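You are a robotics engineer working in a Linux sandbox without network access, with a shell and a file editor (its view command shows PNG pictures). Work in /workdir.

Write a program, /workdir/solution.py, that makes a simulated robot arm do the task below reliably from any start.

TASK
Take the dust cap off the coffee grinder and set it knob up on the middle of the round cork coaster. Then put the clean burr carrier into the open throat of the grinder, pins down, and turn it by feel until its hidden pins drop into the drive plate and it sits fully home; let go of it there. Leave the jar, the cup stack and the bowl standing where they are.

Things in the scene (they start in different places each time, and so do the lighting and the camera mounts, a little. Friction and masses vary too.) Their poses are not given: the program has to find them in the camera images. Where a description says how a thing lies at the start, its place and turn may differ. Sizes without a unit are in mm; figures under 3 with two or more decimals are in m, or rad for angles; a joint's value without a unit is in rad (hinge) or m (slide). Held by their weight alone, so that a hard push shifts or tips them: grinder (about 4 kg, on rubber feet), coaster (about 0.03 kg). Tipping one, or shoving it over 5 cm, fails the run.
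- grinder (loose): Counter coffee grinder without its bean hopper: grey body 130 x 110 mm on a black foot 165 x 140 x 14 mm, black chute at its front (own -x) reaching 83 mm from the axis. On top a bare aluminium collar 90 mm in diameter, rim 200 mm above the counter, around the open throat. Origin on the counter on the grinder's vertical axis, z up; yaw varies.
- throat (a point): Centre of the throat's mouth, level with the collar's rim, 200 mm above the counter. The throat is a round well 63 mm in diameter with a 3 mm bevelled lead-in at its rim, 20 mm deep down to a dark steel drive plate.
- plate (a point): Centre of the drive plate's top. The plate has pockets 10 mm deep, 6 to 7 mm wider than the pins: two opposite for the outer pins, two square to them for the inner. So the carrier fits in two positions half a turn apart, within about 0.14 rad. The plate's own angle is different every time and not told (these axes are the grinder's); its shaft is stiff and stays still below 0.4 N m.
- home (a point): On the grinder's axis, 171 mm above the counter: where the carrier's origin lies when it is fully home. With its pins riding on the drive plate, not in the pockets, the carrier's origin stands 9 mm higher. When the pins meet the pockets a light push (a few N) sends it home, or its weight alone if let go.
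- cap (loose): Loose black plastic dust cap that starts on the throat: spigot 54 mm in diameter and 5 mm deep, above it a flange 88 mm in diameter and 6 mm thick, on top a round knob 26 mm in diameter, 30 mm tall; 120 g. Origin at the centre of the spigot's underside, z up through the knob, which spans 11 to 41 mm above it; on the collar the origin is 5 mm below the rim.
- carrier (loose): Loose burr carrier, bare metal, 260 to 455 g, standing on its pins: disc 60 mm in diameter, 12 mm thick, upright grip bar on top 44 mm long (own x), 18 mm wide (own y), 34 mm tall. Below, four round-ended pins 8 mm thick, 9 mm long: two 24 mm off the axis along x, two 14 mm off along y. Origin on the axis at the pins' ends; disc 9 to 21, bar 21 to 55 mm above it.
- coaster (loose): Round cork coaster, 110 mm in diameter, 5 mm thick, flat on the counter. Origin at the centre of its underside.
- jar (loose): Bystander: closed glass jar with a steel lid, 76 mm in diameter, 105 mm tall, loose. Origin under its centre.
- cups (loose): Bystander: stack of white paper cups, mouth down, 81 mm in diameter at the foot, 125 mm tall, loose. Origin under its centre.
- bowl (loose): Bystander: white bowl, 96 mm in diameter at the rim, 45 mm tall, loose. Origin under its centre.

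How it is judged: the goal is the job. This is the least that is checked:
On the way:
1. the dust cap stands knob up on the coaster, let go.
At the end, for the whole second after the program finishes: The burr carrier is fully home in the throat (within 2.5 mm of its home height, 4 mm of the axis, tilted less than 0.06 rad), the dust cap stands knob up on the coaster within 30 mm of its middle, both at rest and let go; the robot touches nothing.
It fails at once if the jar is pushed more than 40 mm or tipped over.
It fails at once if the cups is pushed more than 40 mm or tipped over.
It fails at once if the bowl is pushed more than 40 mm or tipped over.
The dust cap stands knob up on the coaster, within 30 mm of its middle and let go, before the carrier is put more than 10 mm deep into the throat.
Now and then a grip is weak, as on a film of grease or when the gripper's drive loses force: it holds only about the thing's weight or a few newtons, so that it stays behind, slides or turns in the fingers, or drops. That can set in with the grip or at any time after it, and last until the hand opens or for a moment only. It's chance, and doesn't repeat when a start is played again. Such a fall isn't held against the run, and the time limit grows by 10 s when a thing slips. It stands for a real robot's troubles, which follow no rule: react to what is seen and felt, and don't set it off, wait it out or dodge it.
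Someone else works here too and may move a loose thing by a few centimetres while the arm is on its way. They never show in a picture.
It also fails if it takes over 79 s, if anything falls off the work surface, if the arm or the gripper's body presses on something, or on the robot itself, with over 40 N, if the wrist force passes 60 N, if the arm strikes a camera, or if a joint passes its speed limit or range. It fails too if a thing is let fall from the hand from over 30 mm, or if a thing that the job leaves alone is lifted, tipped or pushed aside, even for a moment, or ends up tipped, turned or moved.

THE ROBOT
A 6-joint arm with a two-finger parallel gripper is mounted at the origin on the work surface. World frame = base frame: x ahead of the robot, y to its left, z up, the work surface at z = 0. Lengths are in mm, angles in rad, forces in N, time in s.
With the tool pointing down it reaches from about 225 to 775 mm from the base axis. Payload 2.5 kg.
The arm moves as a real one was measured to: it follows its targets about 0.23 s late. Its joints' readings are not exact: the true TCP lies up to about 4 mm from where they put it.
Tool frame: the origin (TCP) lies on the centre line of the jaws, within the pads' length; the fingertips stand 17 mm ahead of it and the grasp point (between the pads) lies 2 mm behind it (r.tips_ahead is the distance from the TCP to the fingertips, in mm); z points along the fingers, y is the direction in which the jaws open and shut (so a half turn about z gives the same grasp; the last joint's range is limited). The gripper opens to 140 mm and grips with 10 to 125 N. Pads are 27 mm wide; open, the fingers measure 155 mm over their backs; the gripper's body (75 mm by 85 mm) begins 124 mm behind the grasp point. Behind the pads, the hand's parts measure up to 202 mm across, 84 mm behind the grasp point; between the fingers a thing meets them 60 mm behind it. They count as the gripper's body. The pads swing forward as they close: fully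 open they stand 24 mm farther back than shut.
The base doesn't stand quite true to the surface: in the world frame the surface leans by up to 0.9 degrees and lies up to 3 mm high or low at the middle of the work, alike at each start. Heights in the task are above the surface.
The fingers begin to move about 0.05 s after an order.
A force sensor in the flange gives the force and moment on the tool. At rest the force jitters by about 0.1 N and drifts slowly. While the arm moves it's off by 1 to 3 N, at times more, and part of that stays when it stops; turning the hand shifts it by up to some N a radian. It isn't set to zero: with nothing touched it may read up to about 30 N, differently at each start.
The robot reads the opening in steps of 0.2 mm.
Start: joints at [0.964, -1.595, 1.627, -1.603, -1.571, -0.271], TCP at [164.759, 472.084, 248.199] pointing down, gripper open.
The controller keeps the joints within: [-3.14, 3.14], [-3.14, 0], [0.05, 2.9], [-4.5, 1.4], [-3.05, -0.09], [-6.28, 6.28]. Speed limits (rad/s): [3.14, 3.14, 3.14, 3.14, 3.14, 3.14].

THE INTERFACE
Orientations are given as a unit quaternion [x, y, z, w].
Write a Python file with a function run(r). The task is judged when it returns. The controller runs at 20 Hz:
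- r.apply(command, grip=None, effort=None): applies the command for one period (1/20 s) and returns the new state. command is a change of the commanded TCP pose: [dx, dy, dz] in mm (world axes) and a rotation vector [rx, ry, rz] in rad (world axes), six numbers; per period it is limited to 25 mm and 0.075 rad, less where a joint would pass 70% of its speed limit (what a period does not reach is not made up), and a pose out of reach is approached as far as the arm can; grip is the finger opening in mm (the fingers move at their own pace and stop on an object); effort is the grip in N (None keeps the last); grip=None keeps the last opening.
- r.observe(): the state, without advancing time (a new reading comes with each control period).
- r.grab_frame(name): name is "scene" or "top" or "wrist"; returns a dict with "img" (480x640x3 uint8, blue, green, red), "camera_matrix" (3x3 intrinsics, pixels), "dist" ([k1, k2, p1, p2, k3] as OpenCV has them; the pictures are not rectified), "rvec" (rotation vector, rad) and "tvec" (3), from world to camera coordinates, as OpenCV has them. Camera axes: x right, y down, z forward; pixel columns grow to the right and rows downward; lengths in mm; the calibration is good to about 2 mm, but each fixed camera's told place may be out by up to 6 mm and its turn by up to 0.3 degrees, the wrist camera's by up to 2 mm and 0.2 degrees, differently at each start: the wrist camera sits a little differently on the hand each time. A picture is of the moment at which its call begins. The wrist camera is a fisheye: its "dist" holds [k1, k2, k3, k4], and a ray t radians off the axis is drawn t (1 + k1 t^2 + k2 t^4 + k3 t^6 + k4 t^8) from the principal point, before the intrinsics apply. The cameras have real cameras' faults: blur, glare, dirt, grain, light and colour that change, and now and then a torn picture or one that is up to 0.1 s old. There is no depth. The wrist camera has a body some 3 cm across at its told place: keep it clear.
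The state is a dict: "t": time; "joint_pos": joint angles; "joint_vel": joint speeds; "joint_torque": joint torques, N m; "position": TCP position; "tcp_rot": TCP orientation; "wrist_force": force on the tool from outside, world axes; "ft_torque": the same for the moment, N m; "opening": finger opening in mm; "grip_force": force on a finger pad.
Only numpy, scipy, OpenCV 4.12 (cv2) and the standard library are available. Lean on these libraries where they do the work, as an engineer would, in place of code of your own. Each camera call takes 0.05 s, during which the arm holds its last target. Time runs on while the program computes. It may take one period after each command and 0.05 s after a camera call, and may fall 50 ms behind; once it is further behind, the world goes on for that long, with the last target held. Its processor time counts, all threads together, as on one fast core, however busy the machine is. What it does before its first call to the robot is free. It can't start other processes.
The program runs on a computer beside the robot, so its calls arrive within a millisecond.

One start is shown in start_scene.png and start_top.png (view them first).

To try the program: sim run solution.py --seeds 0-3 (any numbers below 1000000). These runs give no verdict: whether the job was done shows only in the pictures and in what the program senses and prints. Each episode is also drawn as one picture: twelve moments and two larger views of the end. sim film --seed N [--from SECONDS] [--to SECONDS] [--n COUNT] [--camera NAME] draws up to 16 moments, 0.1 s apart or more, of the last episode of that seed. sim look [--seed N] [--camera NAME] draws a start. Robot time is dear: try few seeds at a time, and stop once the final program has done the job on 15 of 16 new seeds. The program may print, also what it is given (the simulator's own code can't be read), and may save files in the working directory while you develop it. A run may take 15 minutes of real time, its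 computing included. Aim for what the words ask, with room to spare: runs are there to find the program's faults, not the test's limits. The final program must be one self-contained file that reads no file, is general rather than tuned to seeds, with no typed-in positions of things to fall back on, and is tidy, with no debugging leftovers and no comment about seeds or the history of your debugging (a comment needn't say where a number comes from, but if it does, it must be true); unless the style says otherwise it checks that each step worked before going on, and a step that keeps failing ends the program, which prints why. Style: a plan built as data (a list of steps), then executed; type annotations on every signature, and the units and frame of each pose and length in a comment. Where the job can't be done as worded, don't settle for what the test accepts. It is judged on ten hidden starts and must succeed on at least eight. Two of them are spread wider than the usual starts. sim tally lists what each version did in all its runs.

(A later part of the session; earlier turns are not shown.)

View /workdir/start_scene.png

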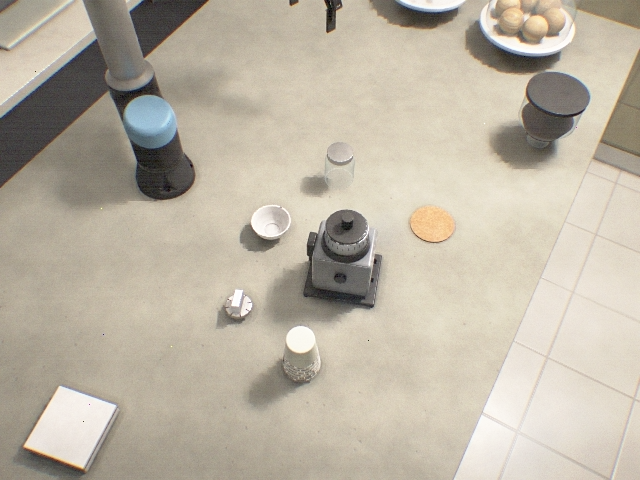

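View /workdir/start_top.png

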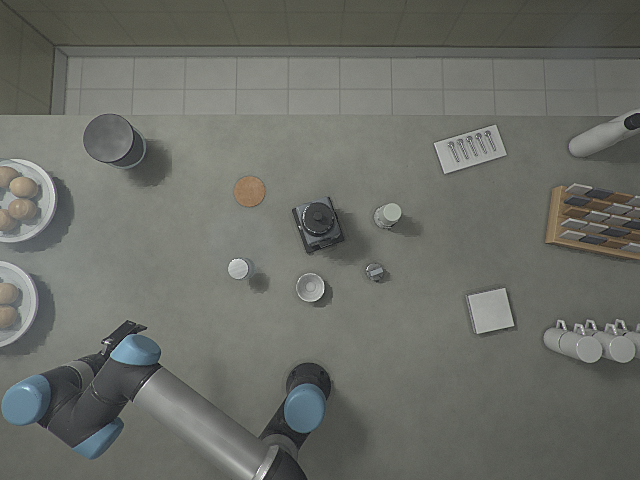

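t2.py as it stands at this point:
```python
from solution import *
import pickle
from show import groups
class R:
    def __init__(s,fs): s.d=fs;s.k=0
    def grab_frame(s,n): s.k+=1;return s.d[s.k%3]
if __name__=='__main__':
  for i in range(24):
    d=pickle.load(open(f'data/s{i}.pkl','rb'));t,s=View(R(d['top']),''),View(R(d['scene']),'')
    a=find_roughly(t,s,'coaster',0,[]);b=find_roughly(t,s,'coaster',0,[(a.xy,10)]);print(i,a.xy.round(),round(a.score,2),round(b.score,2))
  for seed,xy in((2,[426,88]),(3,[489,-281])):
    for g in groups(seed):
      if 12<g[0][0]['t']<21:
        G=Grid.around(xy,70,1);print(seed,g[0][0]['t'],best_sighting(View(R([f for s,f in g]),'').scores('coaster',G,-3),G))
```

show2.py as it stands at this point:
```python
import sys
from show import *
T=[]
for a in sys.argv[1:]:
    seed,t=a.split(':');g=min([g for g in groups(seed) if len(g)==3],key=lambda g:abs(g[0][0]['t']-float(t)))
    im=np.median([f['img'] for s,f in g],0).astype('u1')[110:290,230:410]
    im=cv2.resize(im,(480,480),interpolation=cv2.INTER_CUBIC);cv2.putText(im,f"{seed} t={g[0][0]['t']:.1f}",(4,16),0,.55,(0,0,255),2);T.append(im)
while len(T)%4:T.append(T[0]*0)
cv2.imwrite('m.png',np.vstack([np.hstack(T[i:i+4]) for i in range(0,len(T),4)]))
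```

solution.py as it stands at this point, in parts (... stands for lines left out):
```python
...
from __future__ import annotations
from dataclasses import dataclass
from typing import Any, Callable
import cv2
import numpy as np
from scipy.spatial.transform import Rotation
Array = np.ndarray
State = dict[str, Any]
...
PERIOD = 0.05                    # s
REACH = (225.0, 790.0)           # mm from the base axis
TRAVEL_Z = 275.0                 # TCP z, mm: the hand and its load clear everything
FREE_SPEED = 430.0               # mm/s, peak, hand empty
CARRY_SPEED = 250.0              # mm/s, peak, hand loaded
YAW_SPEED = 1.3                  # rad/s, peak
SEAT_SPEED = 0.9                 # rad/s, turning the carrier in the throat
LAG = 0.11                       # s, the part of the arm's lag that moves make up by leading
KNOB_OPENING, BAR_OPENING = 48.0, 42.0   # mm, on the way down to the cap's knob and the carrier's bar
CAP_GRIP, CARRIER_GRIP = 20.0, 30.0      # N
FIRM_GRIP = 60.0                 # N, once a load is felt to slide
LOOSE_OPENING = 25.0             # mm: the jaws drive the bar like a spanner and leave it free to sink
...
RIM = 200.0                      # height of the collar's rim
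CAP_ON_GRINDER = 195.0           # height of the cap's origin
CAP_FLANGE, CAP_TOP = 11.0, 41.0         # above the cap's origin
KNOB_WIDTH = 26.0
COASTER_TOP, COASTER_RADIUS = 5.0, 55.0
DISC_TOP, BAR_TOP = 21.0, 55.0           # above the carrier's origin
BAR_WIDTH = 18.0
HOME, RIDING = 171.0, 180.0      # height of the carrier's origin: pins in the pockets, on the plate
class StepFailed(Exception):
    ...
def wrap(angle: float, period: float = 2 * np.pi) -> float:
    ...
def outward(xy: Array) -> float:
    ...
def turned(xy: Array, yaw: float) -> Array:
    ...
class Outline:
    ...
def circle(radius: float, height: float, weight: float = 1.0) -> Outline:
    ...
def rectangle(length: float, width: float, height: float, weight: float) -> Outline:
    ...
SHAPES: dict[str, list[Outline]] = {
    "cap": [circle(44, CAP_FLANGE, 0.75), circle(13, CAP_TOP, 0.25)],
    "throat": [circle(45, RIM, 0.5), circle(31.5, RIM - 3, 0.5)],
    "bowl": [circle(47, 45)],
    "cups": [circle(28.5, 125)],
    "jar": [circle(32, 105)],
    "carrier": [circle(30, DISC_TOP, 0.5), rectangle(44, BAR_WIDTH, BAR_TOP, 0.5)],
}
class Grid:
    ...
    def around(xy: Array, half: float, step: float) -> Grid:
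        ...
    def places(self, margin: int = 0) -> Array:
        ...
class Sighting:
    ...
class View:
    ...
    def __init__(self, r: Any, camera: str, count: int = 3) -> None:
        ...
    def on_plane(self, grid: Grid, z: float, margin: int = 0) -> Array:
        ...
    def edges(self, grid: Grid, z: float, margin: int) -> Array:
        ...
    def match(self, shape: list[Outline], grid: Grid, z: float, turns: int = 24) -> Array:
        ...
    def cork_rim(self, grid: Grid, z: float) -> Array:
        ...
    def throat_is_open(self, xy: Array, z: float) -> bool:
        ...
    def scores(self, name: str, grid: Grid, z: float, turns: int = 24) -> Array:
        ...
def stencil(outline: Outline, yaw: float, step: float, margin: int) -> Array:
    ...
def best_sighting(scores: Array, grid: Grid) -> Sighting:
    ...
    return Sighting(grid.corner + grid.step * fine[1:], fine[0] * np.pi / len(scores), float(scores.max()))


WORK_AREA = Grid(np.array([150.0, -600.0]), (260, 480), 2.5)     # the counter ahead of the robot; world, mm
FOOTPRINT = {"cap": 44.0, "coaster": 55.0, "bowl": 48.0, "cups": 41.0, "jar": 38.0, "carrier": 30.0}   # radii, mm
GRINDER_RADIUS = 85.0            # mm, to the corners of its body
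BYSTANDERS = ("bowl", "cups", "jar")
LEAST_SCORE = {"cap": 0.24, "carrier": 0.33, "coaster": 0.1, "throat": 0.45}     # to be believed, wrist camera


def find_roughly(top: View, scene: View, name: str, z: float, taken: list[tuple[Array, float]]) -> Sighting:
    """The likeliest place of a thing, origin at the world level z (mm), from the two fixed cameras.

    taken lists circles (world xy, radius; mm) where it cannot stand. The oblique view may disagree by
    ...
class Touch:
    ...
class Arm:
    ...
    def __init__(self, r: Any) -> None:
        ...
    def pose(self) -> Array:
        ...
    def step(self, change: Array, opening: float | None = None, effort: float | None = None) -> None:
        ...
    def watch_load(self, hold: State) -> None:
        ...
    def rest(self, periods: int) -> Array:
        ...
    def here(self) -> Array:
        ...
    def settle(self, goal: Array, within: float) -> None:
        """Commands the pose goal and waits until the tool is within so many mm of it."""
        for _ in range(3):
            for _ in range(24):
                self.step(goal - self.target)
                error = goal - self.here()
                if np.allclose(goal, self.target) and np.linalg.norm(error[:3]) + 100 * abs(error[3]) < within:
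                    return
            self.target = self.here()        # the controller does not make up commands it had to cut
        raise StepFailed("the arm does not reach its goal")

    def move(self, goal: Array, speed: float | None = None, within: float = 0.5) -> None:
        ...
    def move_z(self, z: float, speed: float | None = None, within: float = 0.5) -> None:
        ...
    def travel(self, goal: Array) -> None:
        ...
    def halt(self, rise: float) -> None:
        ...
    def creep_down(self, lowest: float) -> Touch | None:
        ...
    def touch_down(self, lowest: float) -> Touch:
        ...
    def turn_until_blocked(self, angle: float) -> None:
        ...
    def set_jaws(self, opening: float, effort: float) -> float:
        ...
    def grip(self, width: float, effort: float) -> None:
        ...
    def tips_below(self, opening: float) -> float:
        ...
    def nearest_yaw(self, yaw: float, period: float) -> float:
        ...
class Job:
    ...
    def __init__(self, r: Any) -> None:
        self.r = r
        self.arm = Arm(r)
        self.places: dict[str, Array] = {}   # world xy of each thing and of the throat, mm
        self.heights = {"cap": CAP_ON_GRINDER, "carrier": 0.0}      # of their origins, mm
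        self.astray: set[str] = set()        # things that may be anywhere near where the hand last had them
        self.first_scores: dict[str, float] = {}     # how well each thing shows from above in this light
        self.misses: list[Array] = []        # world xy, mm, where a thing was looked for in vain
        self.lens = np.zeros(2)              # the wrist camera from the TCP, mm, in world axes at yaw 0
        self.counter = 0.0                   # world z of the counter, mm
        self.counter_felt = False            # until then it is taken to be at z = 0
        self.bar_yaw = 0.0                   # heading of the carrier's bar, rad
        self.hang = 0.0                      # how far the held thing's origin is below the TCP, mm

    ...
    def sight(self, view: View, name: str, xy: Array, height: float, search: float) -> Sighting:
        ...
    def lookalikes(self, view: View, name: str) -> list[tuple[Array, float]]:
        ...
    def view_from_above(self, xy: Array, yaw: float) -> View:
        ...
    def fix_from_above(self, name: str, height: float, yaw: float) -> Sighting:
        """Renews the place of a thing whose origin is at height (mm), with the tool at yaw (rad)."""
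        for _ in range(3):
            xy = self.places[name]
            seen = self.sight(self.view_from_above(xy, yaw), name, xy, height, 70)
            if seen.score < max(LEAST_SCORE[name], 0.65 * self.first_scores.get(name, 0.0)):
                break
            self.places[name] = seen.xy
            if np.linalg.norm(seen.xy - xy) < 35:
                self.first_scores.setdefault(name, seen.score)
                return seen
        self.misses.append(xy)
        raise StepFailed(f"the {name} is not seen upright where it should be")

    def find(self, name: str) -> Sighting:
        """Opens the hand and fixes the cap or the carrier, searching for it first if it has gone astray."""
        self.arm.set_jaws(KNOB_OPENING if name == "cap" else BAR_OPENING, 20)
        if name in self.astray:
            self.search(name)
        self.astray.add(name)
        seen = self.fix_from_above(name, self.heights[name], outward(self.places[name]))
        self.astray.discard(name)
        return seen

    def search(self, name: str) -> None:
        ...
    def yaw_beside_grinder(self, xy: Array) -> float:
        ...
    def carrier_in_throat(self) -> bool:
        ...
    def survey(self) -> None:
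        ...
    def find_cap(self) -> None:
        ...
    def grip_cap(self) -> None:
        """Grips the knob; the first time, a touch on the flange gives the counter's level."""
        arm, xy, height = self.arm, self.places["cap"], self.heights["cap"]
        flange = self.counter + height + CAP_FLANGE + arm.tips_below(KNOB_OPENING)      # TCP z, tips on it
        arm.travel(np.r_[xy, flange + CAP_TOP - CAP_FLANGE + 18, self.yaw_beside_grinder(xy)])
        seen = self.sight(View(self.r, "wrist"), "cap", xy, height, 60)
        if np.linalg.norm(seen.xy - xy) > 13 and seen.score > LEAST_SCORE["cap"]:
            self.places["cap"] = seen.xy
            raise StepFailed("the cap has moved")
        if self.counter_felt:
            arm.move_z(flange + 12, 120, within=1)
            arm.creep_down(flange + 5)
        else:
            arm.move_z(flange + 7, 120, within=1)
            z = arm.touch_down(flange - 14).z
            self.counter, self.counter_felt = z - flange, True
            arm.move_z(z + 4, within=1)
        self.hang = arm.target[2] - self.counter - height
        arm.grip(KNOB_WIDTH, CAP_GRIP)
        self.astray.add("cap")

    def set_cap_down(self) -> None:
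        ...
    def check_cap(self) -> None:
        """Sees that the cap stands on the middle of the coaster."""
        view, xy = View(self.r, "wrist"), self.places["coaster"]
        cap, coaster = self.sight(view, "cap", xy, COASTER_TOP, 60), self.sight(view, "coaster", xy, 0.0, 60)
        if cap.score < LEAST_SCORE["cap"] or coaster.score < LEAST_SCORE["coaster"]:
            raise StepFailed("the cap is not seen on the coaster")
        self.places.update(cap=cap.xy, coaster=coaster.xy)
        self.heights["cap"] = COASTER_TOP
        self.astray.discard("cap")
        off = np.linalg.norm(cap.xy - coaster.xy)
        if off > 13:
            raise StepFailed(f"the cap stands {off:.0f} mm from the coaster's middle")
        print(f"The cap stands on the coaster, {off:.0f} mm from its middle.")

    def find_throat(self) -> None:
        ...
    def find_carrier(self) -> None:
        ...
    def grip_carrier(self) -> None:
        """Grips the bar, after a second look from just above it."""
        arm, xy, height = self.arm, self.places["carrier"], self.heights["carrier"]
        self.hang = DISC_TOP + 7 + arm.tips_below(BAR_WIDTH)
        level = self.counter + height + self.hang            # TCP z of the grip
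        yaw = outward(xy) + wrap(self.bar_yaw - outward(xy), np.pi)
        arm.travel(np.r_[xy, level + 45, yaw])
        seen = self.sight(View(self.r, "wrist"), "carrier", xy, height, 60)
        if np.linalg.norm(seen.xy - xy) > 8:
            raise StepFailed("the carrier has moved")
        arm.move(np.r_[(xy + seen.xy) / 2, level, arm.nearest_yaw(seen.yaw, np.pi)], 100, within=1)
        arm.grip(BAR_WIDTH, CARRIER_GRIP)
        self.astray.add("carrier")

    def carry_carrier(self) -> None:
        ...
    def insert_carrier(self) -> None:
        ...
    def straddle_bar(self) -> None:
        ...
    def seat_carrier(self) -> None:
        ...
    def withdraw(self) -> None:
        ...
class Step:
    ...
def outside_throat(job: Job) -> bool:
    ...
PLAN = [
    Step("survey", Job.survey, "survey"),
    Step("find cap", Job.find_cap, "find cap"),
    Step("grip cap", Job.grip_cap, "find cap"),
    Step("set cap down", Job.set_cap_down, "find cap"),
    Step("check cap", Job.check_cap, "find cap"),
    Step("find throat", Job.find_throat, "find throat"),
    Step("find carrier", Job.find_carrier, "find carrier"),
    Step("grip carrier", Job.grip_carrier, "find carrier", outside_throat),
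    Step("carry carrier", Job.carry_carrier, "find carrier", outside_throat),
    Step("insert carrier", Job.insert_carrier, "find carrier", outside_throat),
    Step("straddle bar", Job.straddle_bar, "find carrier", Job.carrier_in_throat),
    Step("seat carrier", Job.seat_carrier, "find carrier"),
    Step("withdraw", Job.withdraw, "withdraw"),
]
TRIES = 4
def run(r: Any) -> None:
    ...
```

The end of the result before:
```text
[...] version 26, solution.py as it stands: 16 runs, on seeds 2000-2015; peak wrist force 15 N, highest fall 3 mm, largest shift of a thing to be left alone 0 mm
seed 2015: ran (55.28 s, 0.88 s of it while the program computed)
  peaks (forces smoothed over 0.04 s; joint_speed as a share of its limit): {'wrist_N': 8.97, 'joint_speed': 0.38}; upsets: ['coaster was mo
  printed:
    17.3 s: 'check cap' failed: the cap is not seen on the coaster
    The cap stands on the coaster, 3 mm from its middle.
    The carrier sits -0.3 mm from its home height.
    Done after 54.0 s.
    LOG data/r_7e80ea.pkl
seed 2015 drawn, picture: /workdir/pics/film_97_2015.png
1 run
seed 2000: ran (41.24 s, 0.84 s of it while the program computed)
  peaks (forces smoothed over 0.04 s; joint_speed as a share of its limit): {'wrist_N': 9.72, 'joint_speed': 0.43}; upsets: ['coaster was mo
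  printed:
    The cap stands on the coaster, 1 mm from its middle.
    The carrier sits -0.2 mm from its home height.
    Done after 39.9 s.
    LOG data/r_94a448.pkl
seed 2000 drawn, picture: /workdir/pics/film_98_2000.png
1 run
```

```bash
cd /workdir; cat > t5.py <<'E'
from t2 import *
import glob,re
for seed in (2015,2000):
  for g in groups(seed):
    if len(g)<3 or g[0][0]['t']>34: continue
    v=View(R([f for s,f in g]),'');p=g[0][0]['position'];o=''
    xy=p[:2] if p[2]<270 else v.centre[:2];G=Grid.around(xy,60,1)
    for n,z in(('cap',192 if g[0][0]['t']<8 else 2),('coaster',-3)):
        s=best_sighting(v.scores(n,G,z),G);o+=f' {n} {(s.xy-xy).round(1)} {s.score:.2f}'
    print(seed,round(g[0][0]['t'],1),round(p[2]),o)
E
python3 t5.py; python3 show2.py 2015:11.5 2015:13.5 2015:17.3 2015:19.5 2015:28 2015:32 2000:4.3 2000:5.4
```

View /workdir/m.png

```text
2015 4.5 275  cap [-2.8  5.9] 0.43 coaster [ 52.7 -50. ] 0.01
2015 5.6 269  cap [-2.1 -0.2] 0.37 coaster [-47.1 -17. ] 0.01
2015 11.8 275  cap [ 6.3 -2.9] 0.11 coaster [-7.   3.4] 0.44
2015 13.8 97  cap [-16.2  -3.9] 0.16 coaster [ 12.6 -30.1] 0.20
2015 17.4 142  cap [-3.   0.1] 0.23 coaster [1.  3.1] 0.07
2015 19.3 275  cap [-2.4  2. ] 0.43 coaster [2.8 2.1] 0.27
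2015 19.8 275  cap [-2.2 -2. ] 0.44 coaster [ 4.2 -0.7] 0.32
2015 21.7 76  cap [3.1 1.5] 0.34 coaster [6.8 0.5] 0.40
2015 26.3 275  cap [17.1  1.8] 0.12 coaster [2.4 2.1] 0.45
2015 28.3 98  cap [-19.8  -2.3] 0.20 coaster [ 1.6 -0.3] 0.29
2015 31.9 143  cap [-1.4  1.2] 0.34 coaster [-1.3 -1.5] 0.42
2000 4.3 275  cap [-3.3 -1.8] 0.56 coaster [-20.    7.1] 0.01
2000 5.5 269  cap [15.3 -0.1] 0.29 coaster [ 13.9 -53.5] 0.01
2000 11.6 275  cap [25.7  0.2] 0.19 coaster [12.  -2.1] 0.42
2000 13.6 97  cap [-13.2  -3. ] 0.18 coaster [0.8 0.3] 0.22
2000 17.1 142  cap [-0.6  0.6] 0.54 coaster [-0.4 -0.9] 0.24
2000 19.8 275  cap [-15.6   7.1] 0.34 coaster [28.9 -4.5] 0.01
2000 21.2 275  cap [ 8.4 -2.4] 0.22 coaster [-45.5 -53.8] 0.02
2000 23.6 87  cap [-15.4   2.8] 0.14 coaster [-51.1 -59.6] 0.05
2000 27.9 275  cap [47.8 33.4] 0.13 coaster [58.8 24.7] 0.01
```

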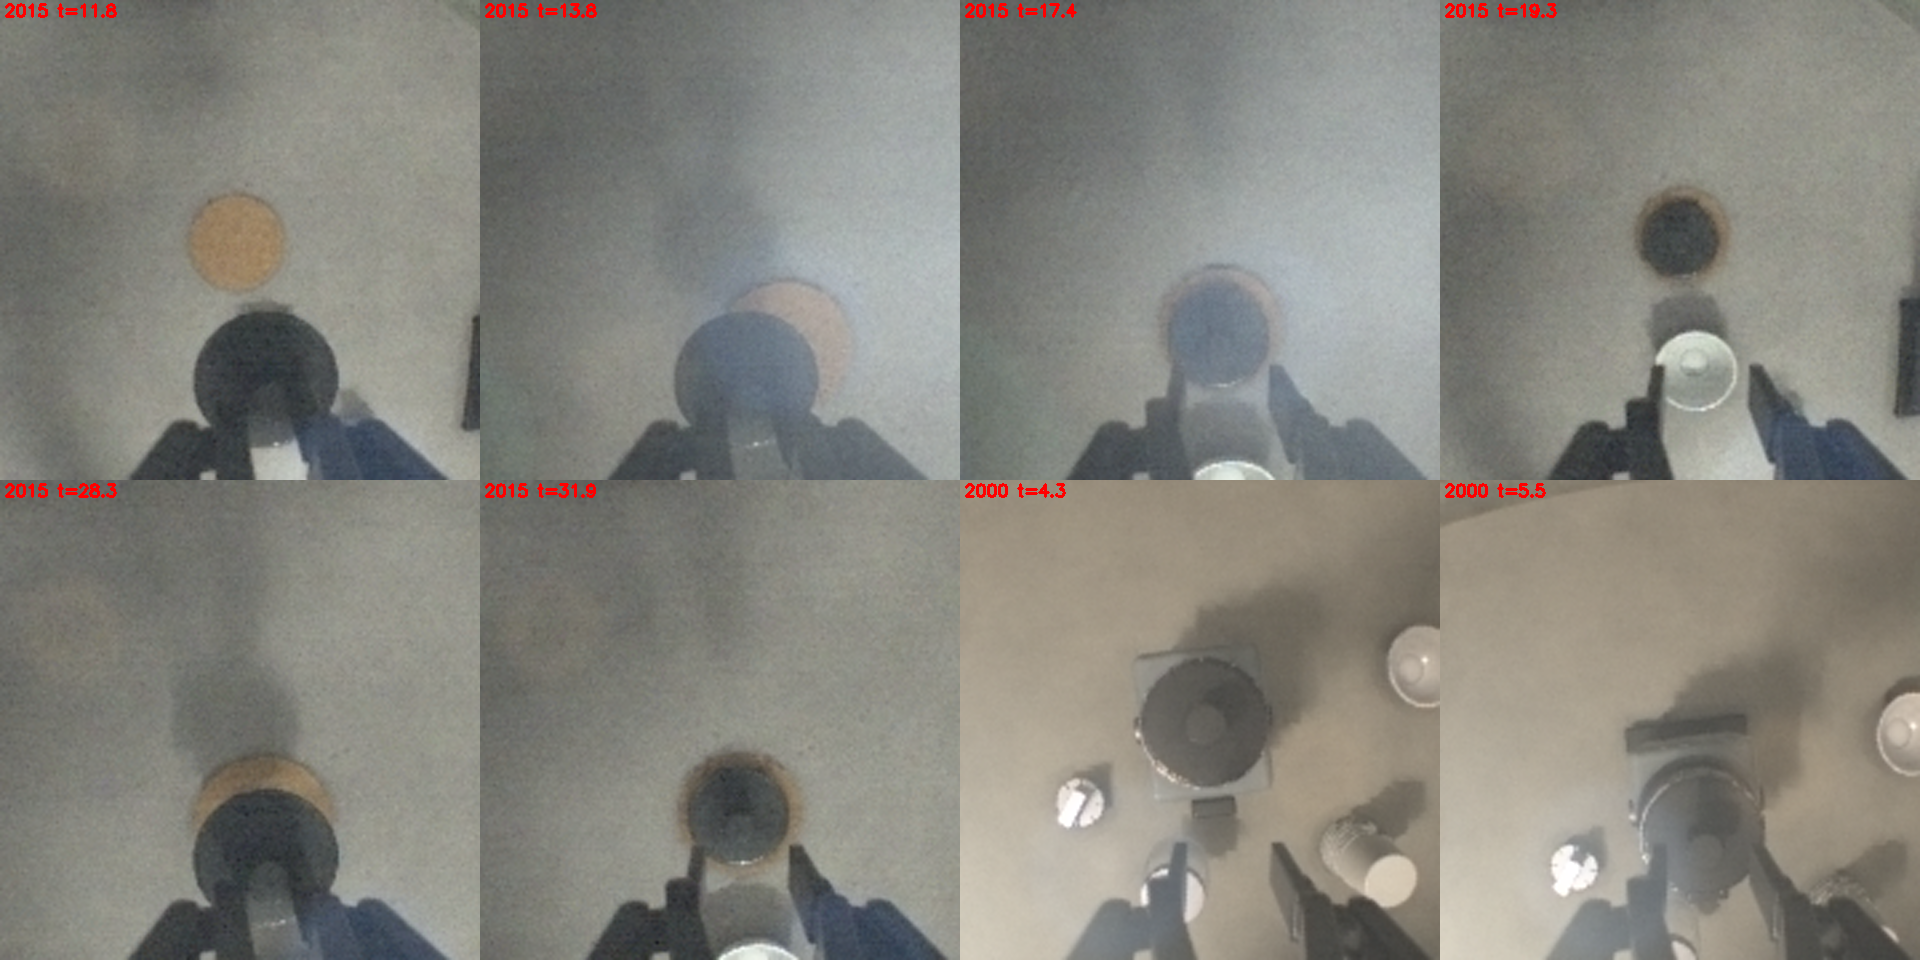

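```bash
cd /workdir; python3 - <<'E'
s=open('solution.py').read()
def rep(a,b):
    global s
    assert s.count(a)==1,(s.count(a),a);s=s.replace(a,b)
def between(a,b,new):
    global s
    i=s.index(a);j=s.index(b,i);s=s[:i]+new+s[j:]
rep('"cap": 0.24','"cap": 0.22')
between('        for _ in range(3):\n            xy = self.places[name]','    def find(self','''        least = max(LEAST_SCORE[name], 0.65 * self.first_scores.get(name, 0.0))
        for _ in range(3):
            xy = self.places[name]
            seen = self.sight(self.view_from_above(xy, yaw), name, xy, height, 70)
            if seen.score < least:
                yaw += 0.5                                   # glare or dirt may spare another angle
                continue
            self.places[name] = seen.xy
            if np.linalg.norm(seen.xy - xy) < 35:
                return seen
        self.misses.append(xy)
        raise StepFailed(f"the {name} is not seen upright where it should be")

    def second_look(self, name: str, tolerance: float) -> Sighting | None:
        """A slanting fix just before the grip; it fails the step if it is over tolerance (mm) off.

        It is the less sure view: once a look from above has overruled it, it is passed over (None).
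        """
        xy = self.places[name]
        seen = self.sight(View(self.r, "wrist"), name, xy, self.heights[name], 60)
        if np.linalg.norm(seen.xy - xy) < tolerance:
            return seen
        if name in self.doubted and np.linalg.norm(self.doubted[name] - xy) < 5:
            return None
        self.doubted[name] = xy
        raise StepFailed(f"the {name} seems to have moved")

''')
rep('''        self.astray.discard(name)
''','''        self.astray.discard(name)
        self.first_scores.setdefault(name, seen.score)
''')
rep("# how well each thing shows from above in this light","# how well the cap and carrier show when upright")
rep('''        self.misses: list''','''        self.doubted: dict[str, Array] = {}  # world xy, mm, at which a second look disagreed
        self.misses: list''')
between('        seen = self.sight(View(self.r, "wrist"), "cap", xy, height, 60)','        if self.counter_felt:\n            arm.move_z(flange + 12','''        self.second_look("cap", 13)
''')
between('        seen = self.sight(View(self.r, "wrist"), "carrier", xy, height, 60)','        arm.grip(BAR_WIDTH','''        seen = self.second_look("carrier", 8)
        if seen is not None:
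            xy, yaw = (xy + seen.xy) / 2, arm.nearest_yaw(seen.yaw, np.pi)
        arm.move(np.r_[xy, level, yaw], 100, within=1)
''')
between('        view, xy = View(self.r, "wrist"), self.places["coaster"]','        self.places.update','''        xy, yaw = self.places["coaster"], self.arm.target[3]
        for turn in (None, 0.0, 0.5):                        # from where the hand is, then from above (rad)
            view = View(self.r, "wrist") if turn is None else self.view_from_above(xy, yaw + turn)
            cap, coaster = self.sight(view, "cap", xy, COASTER_TOP, 60), self.sight(view, "coaster", xy, 0.0, 60)
            if cap.score > LEAST_SCORE["cap"] and coaster.score > LEAST_SCORE["coaster"]:
                break
        else:
            raise StepFailed("the cap is not seen on the coaster")
''')
open('solution.py','w').write(s)
E
awk 'length>120{print FNR}' solution.py; sim run solution.py --seeds 3000-3015 > final.txt; sim run solution.py --seeds 2015 >> final.txt; sed 's/ *peaks (forces.*limit)://' final.txt | grep -v -E "printed:|drawn"; grep drawn final.txt | sed -n '1p;$p'; sim tally | tail -1
```

```text
seed 3000: ran (41.57 s, 0.72 s of it while the program computed)
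 {'wrist_N': 10.12, 'joint_speed': 0.41}; upsets: ['coaster was moved 17 mm at 12.1 s']
    The cap stands on the coaster, 2 mm from its middle.
    The carrier sits -0.2 mm from its home height.
    Done after 40.3 s.
seed 3001: ran (39.37 s, 0.57 s of it while the program computed)
 {'wrist_N': 7.73, 'joint_speed': 0.38}
    The cap stands on the coaster, 3 mm from its middle.
    The carrier sits -0.3 mm from its home height.
    Done after 38.1 s.
seed 3002: ran (40.2 s, 0.6 s of it while the program computed)
 {'wrist_N': 8.02, 'joint_speed': 0.38}
    The cap stands on the coaster, 3 mm from its middle.
    The carrier sits -0.2 mm from its home height.
    Done after 38.9 s.
seed 3003: ran (39.81 s, 0.61 s of it while the program computed)
 {'wrist_N': 7.33, 'joint_speed': 0.38}
    The cap stands on the coaster, 2 mm from its middle.
    The carrier sits -0.3 mm from its home height.
    Done after 38.5 s.
seed 3004: ran (40.52 s, 0.52 s of it while the program computed)
 {'wrist_N': 9.73, 'joint_speed': 0.55}
    The cap stands on the coaster, 2 mm from its middle.
    The carrier sits -0.2 mm from its home height.
    Done after 39.2 s.
seed 3005: ran (40.43 s, 0.62 s of it while the program computed)
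 {'wrist_N': 9.93, 'joint_speed': 0.38}; upsets: ['coaster was moved 35 mm at 12.2 s']
    The cap stands on the coaster, 2 mm from its middle.
    The carrier sits -0.2 mm from its home height.
    Done after 39.1 s.
seed 3006: ran (41.89 s, 0.69 s of it while the program computed)
 {'wrist_N': 8.93, 'joint_speed': 0.57}; upsets: ['coaster was moved 27 mm at 12.4 s']
    The cap stands on the coaster, 4 mm from its middle.
    The carrier sits -0.2 mm from its home height.
    Done after 40.6 s.
seed 3007: ran (46.73 s, 0.68 s of it while the program computed)
 {'wrist_N': 8.81, 'joint_speed': 0.38}; upsets: ['coaster was moved 22 mm at 12.1 s']
    The cap stands on the coaster, 2 mm from its middle.
    The carrier sits -0.3 mm from its home height.
    Done after 45.4 s.
seed 3008: ran (38.38 s, 0.68 s of it while the program computed)
 {'wrist_N': 10.08, 'joint_speed': 0.52}; upsets: ['coaster was moved 26 mm at 11.9 s']
    The cap stands on the coaster, 4 mm from its middle.
    The carrier sits -0.4 mm from its home height.
    Done after 37.1 s.
seed 3009: ran (37.66 s, 0.66 s of it while the program computed)
 {'wrist_N': 10.58, 'joint_speed': 0.53}; upsets: ['coaster was moved 21 mm at 3.3 s']
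    The cap stands on the coaster, 4 mm from its middle.
    The carrier sits -0.2 mm from its home height.
    Done after 36.4 s.
seed 3010: ran (38.19 s, 0.64 s of it while the program computed)
 {'wrist_N': 8.68, 'joint_speed': 0.37}; upsets: ['coaster was moved 18 mm at 12.1 s']
    The cap stands on the coaster, 3 mm from its middle.
    The carrier sits -0.2 mm from its home height.
    Done after 36.9 s.
seed 3011: ran (38.71 s, 0.56 s of it while the program computed)
 {'wrist_N': 11.02, 'joint_speed': 0.38}; upsets: ['coaster was moved 27 mm at 11.4 s']
    The cap stands on the coaster, 4 mm from its middle.
    The carrier sits -0.4 mm from its home height.
    Done after 37.4 s.
seed 3012: ran (39.33 s, 0.62 s of it while the program computed)
 {'wrist_N': 8.49, 'joint_speed': 0.54}
    The cap stands on the coaster, 2 mm from its middle.
    The carrier sits -0.3 mm from its home height.
    Done after 38.0 s.
seed 3013: ran (41.68 s, 0.62 s of it while the program computed)
 {'wrist_N': 9.7, 'joint_speed': 0.54}
    The cap stands on the coaster, 7 mm from its middle.
    The carrier sits -0.3 mm from its home height.
    Done after 40.4 s.
seed 3014: ran (41.56 s, 0.61 s of it while the program computed)
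 {'wrist_N': 7.25, 'joint_speed': 0.41}; upsets: ['coaster was moved 22 mm at 12.6 s']
    The cap stands on the coaster, 4 mm from its middle.
    The carrier sits -0.2 mm from its home height.
    Done after 40.3 s.
seed 3015: ran (46.68 s, 0.57 s of it while the program computed)
 {'wrist_N': 6.33, 'joint_speed': 0.43}; upsets: ['coaster was moved 17 mm at 17.0 s']
    9.5 s: 'set cap down' failed: the load slipped out of the jaws
    The cap stands on the coaster, 1 mm from its middle.
    The carrier sits -0.3 mm from its home height.
    Done after 45.4 s.
16 run
seed 2015: ran (42.18 s, 0.63 s of it while the program computed)
 {'wrist_N': 8.94, 'joint_speed': 0.38}; upsets: ['coaster was moved 31 mm at 12.7 s']
    The cap stands on the coaster, 7 mm from its middle.
    The carrier sits -0.2 mm from its home height.
    Done after 40.9 s.
1 run
seed 3000 drawn, picture: /workdir/pics/film_114_3000.png
seed 2015 drawn, picture: /workdir/pics/film_115_2015.png
version 28, solution.py as it stands: 17 runs, on seeds 2015,3000-3015; peak wrist force 11 N, highest fall 3 mm, largest shift of a thing to be left alone 0 mm
```

```bash
cd /workdir; python3 - <<'E'
import cv2,numpy as np,ast
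T=[]
for s in range(3000,3016):
    im=cv2.imread(f'pics/film_114_{s}.png');t=cv2.resize(im[450:675,900:1200][20:215,70:260],(400,400),interpolation=cv2.INTER_CUBIC);cv2.putText(t,str(s),(5,20),0,.7,(0,0,255),2);T.append(t)
cv2.imwrite('m.png',np.vstack([np.hstack(T[i:i+4]) for i in range(0,16,4)]))
for n in ast.walk(ast.parse(open('solution.py').read())):
    if isinstance(n,ast.FunctionDef) and (n.returns is None or any(a.annotation is None and a.arg!='self' for a in n.args.args)): print('unannotated',n.name)
E
grep -n -i -E "seed|dbg|open\(|pickle" solution.py; mkdir -p dev; mv v?.py t?.py probe*.py show*.py tr.py turns*.py grips.py dev.py devtail.py before.py final_v26.py *.sh *.txt data dev/; ls
```

View /workdir/m.png

```text
195:    def throat_is_open(self, xy: Array, z: float) -> bool:
521:            if not self.view_from_above(throat, outward(throat)).throat_is_open(throat, self.counter + RIM):
dev
m.png
pics
solution.py
start_scene.png
start_top.png
mv: cannot stat 'tr.py': No such file or directory
```

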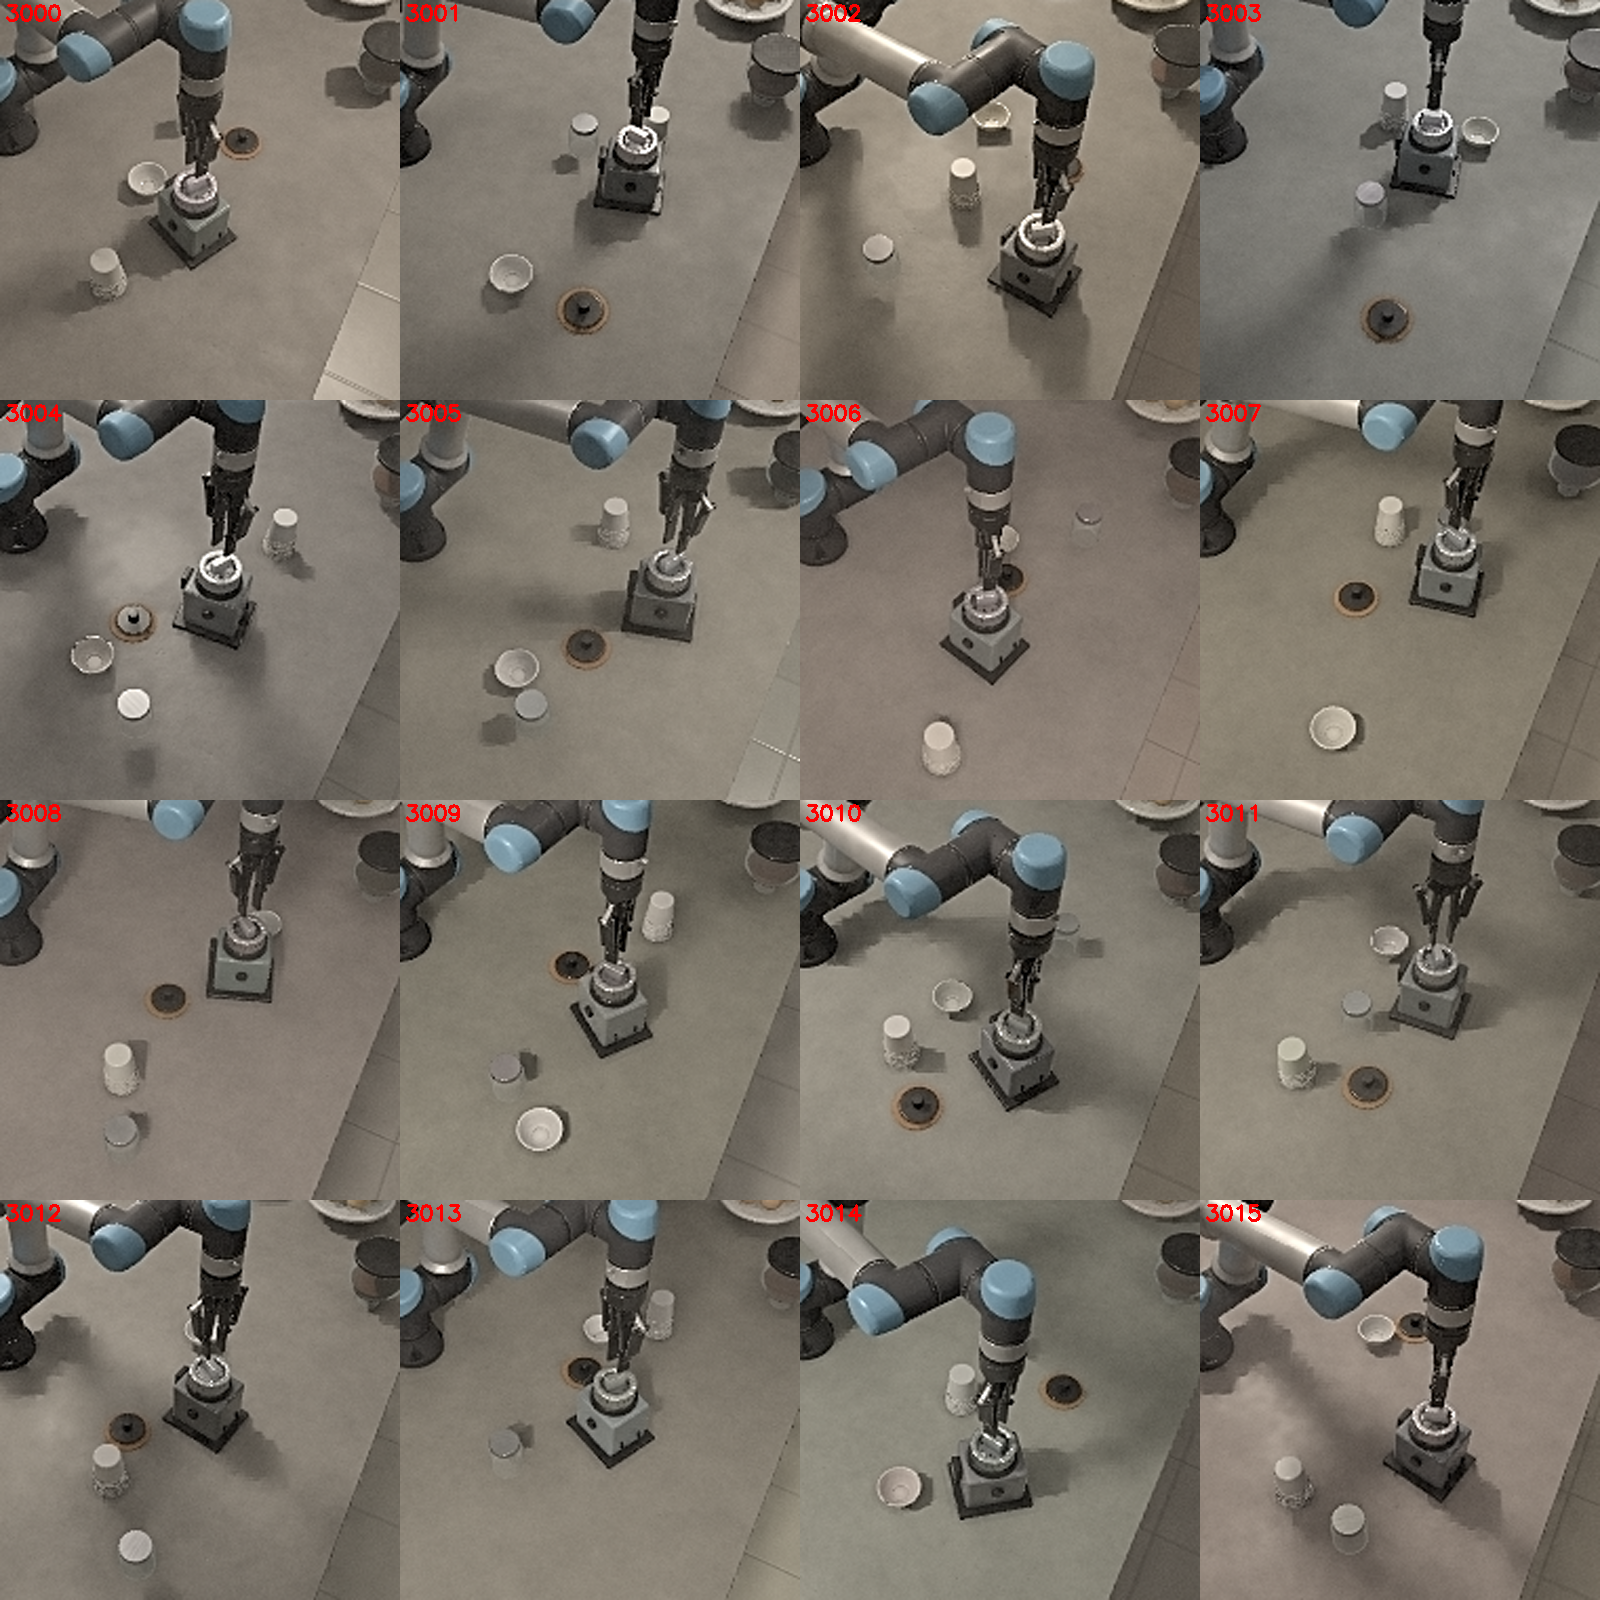

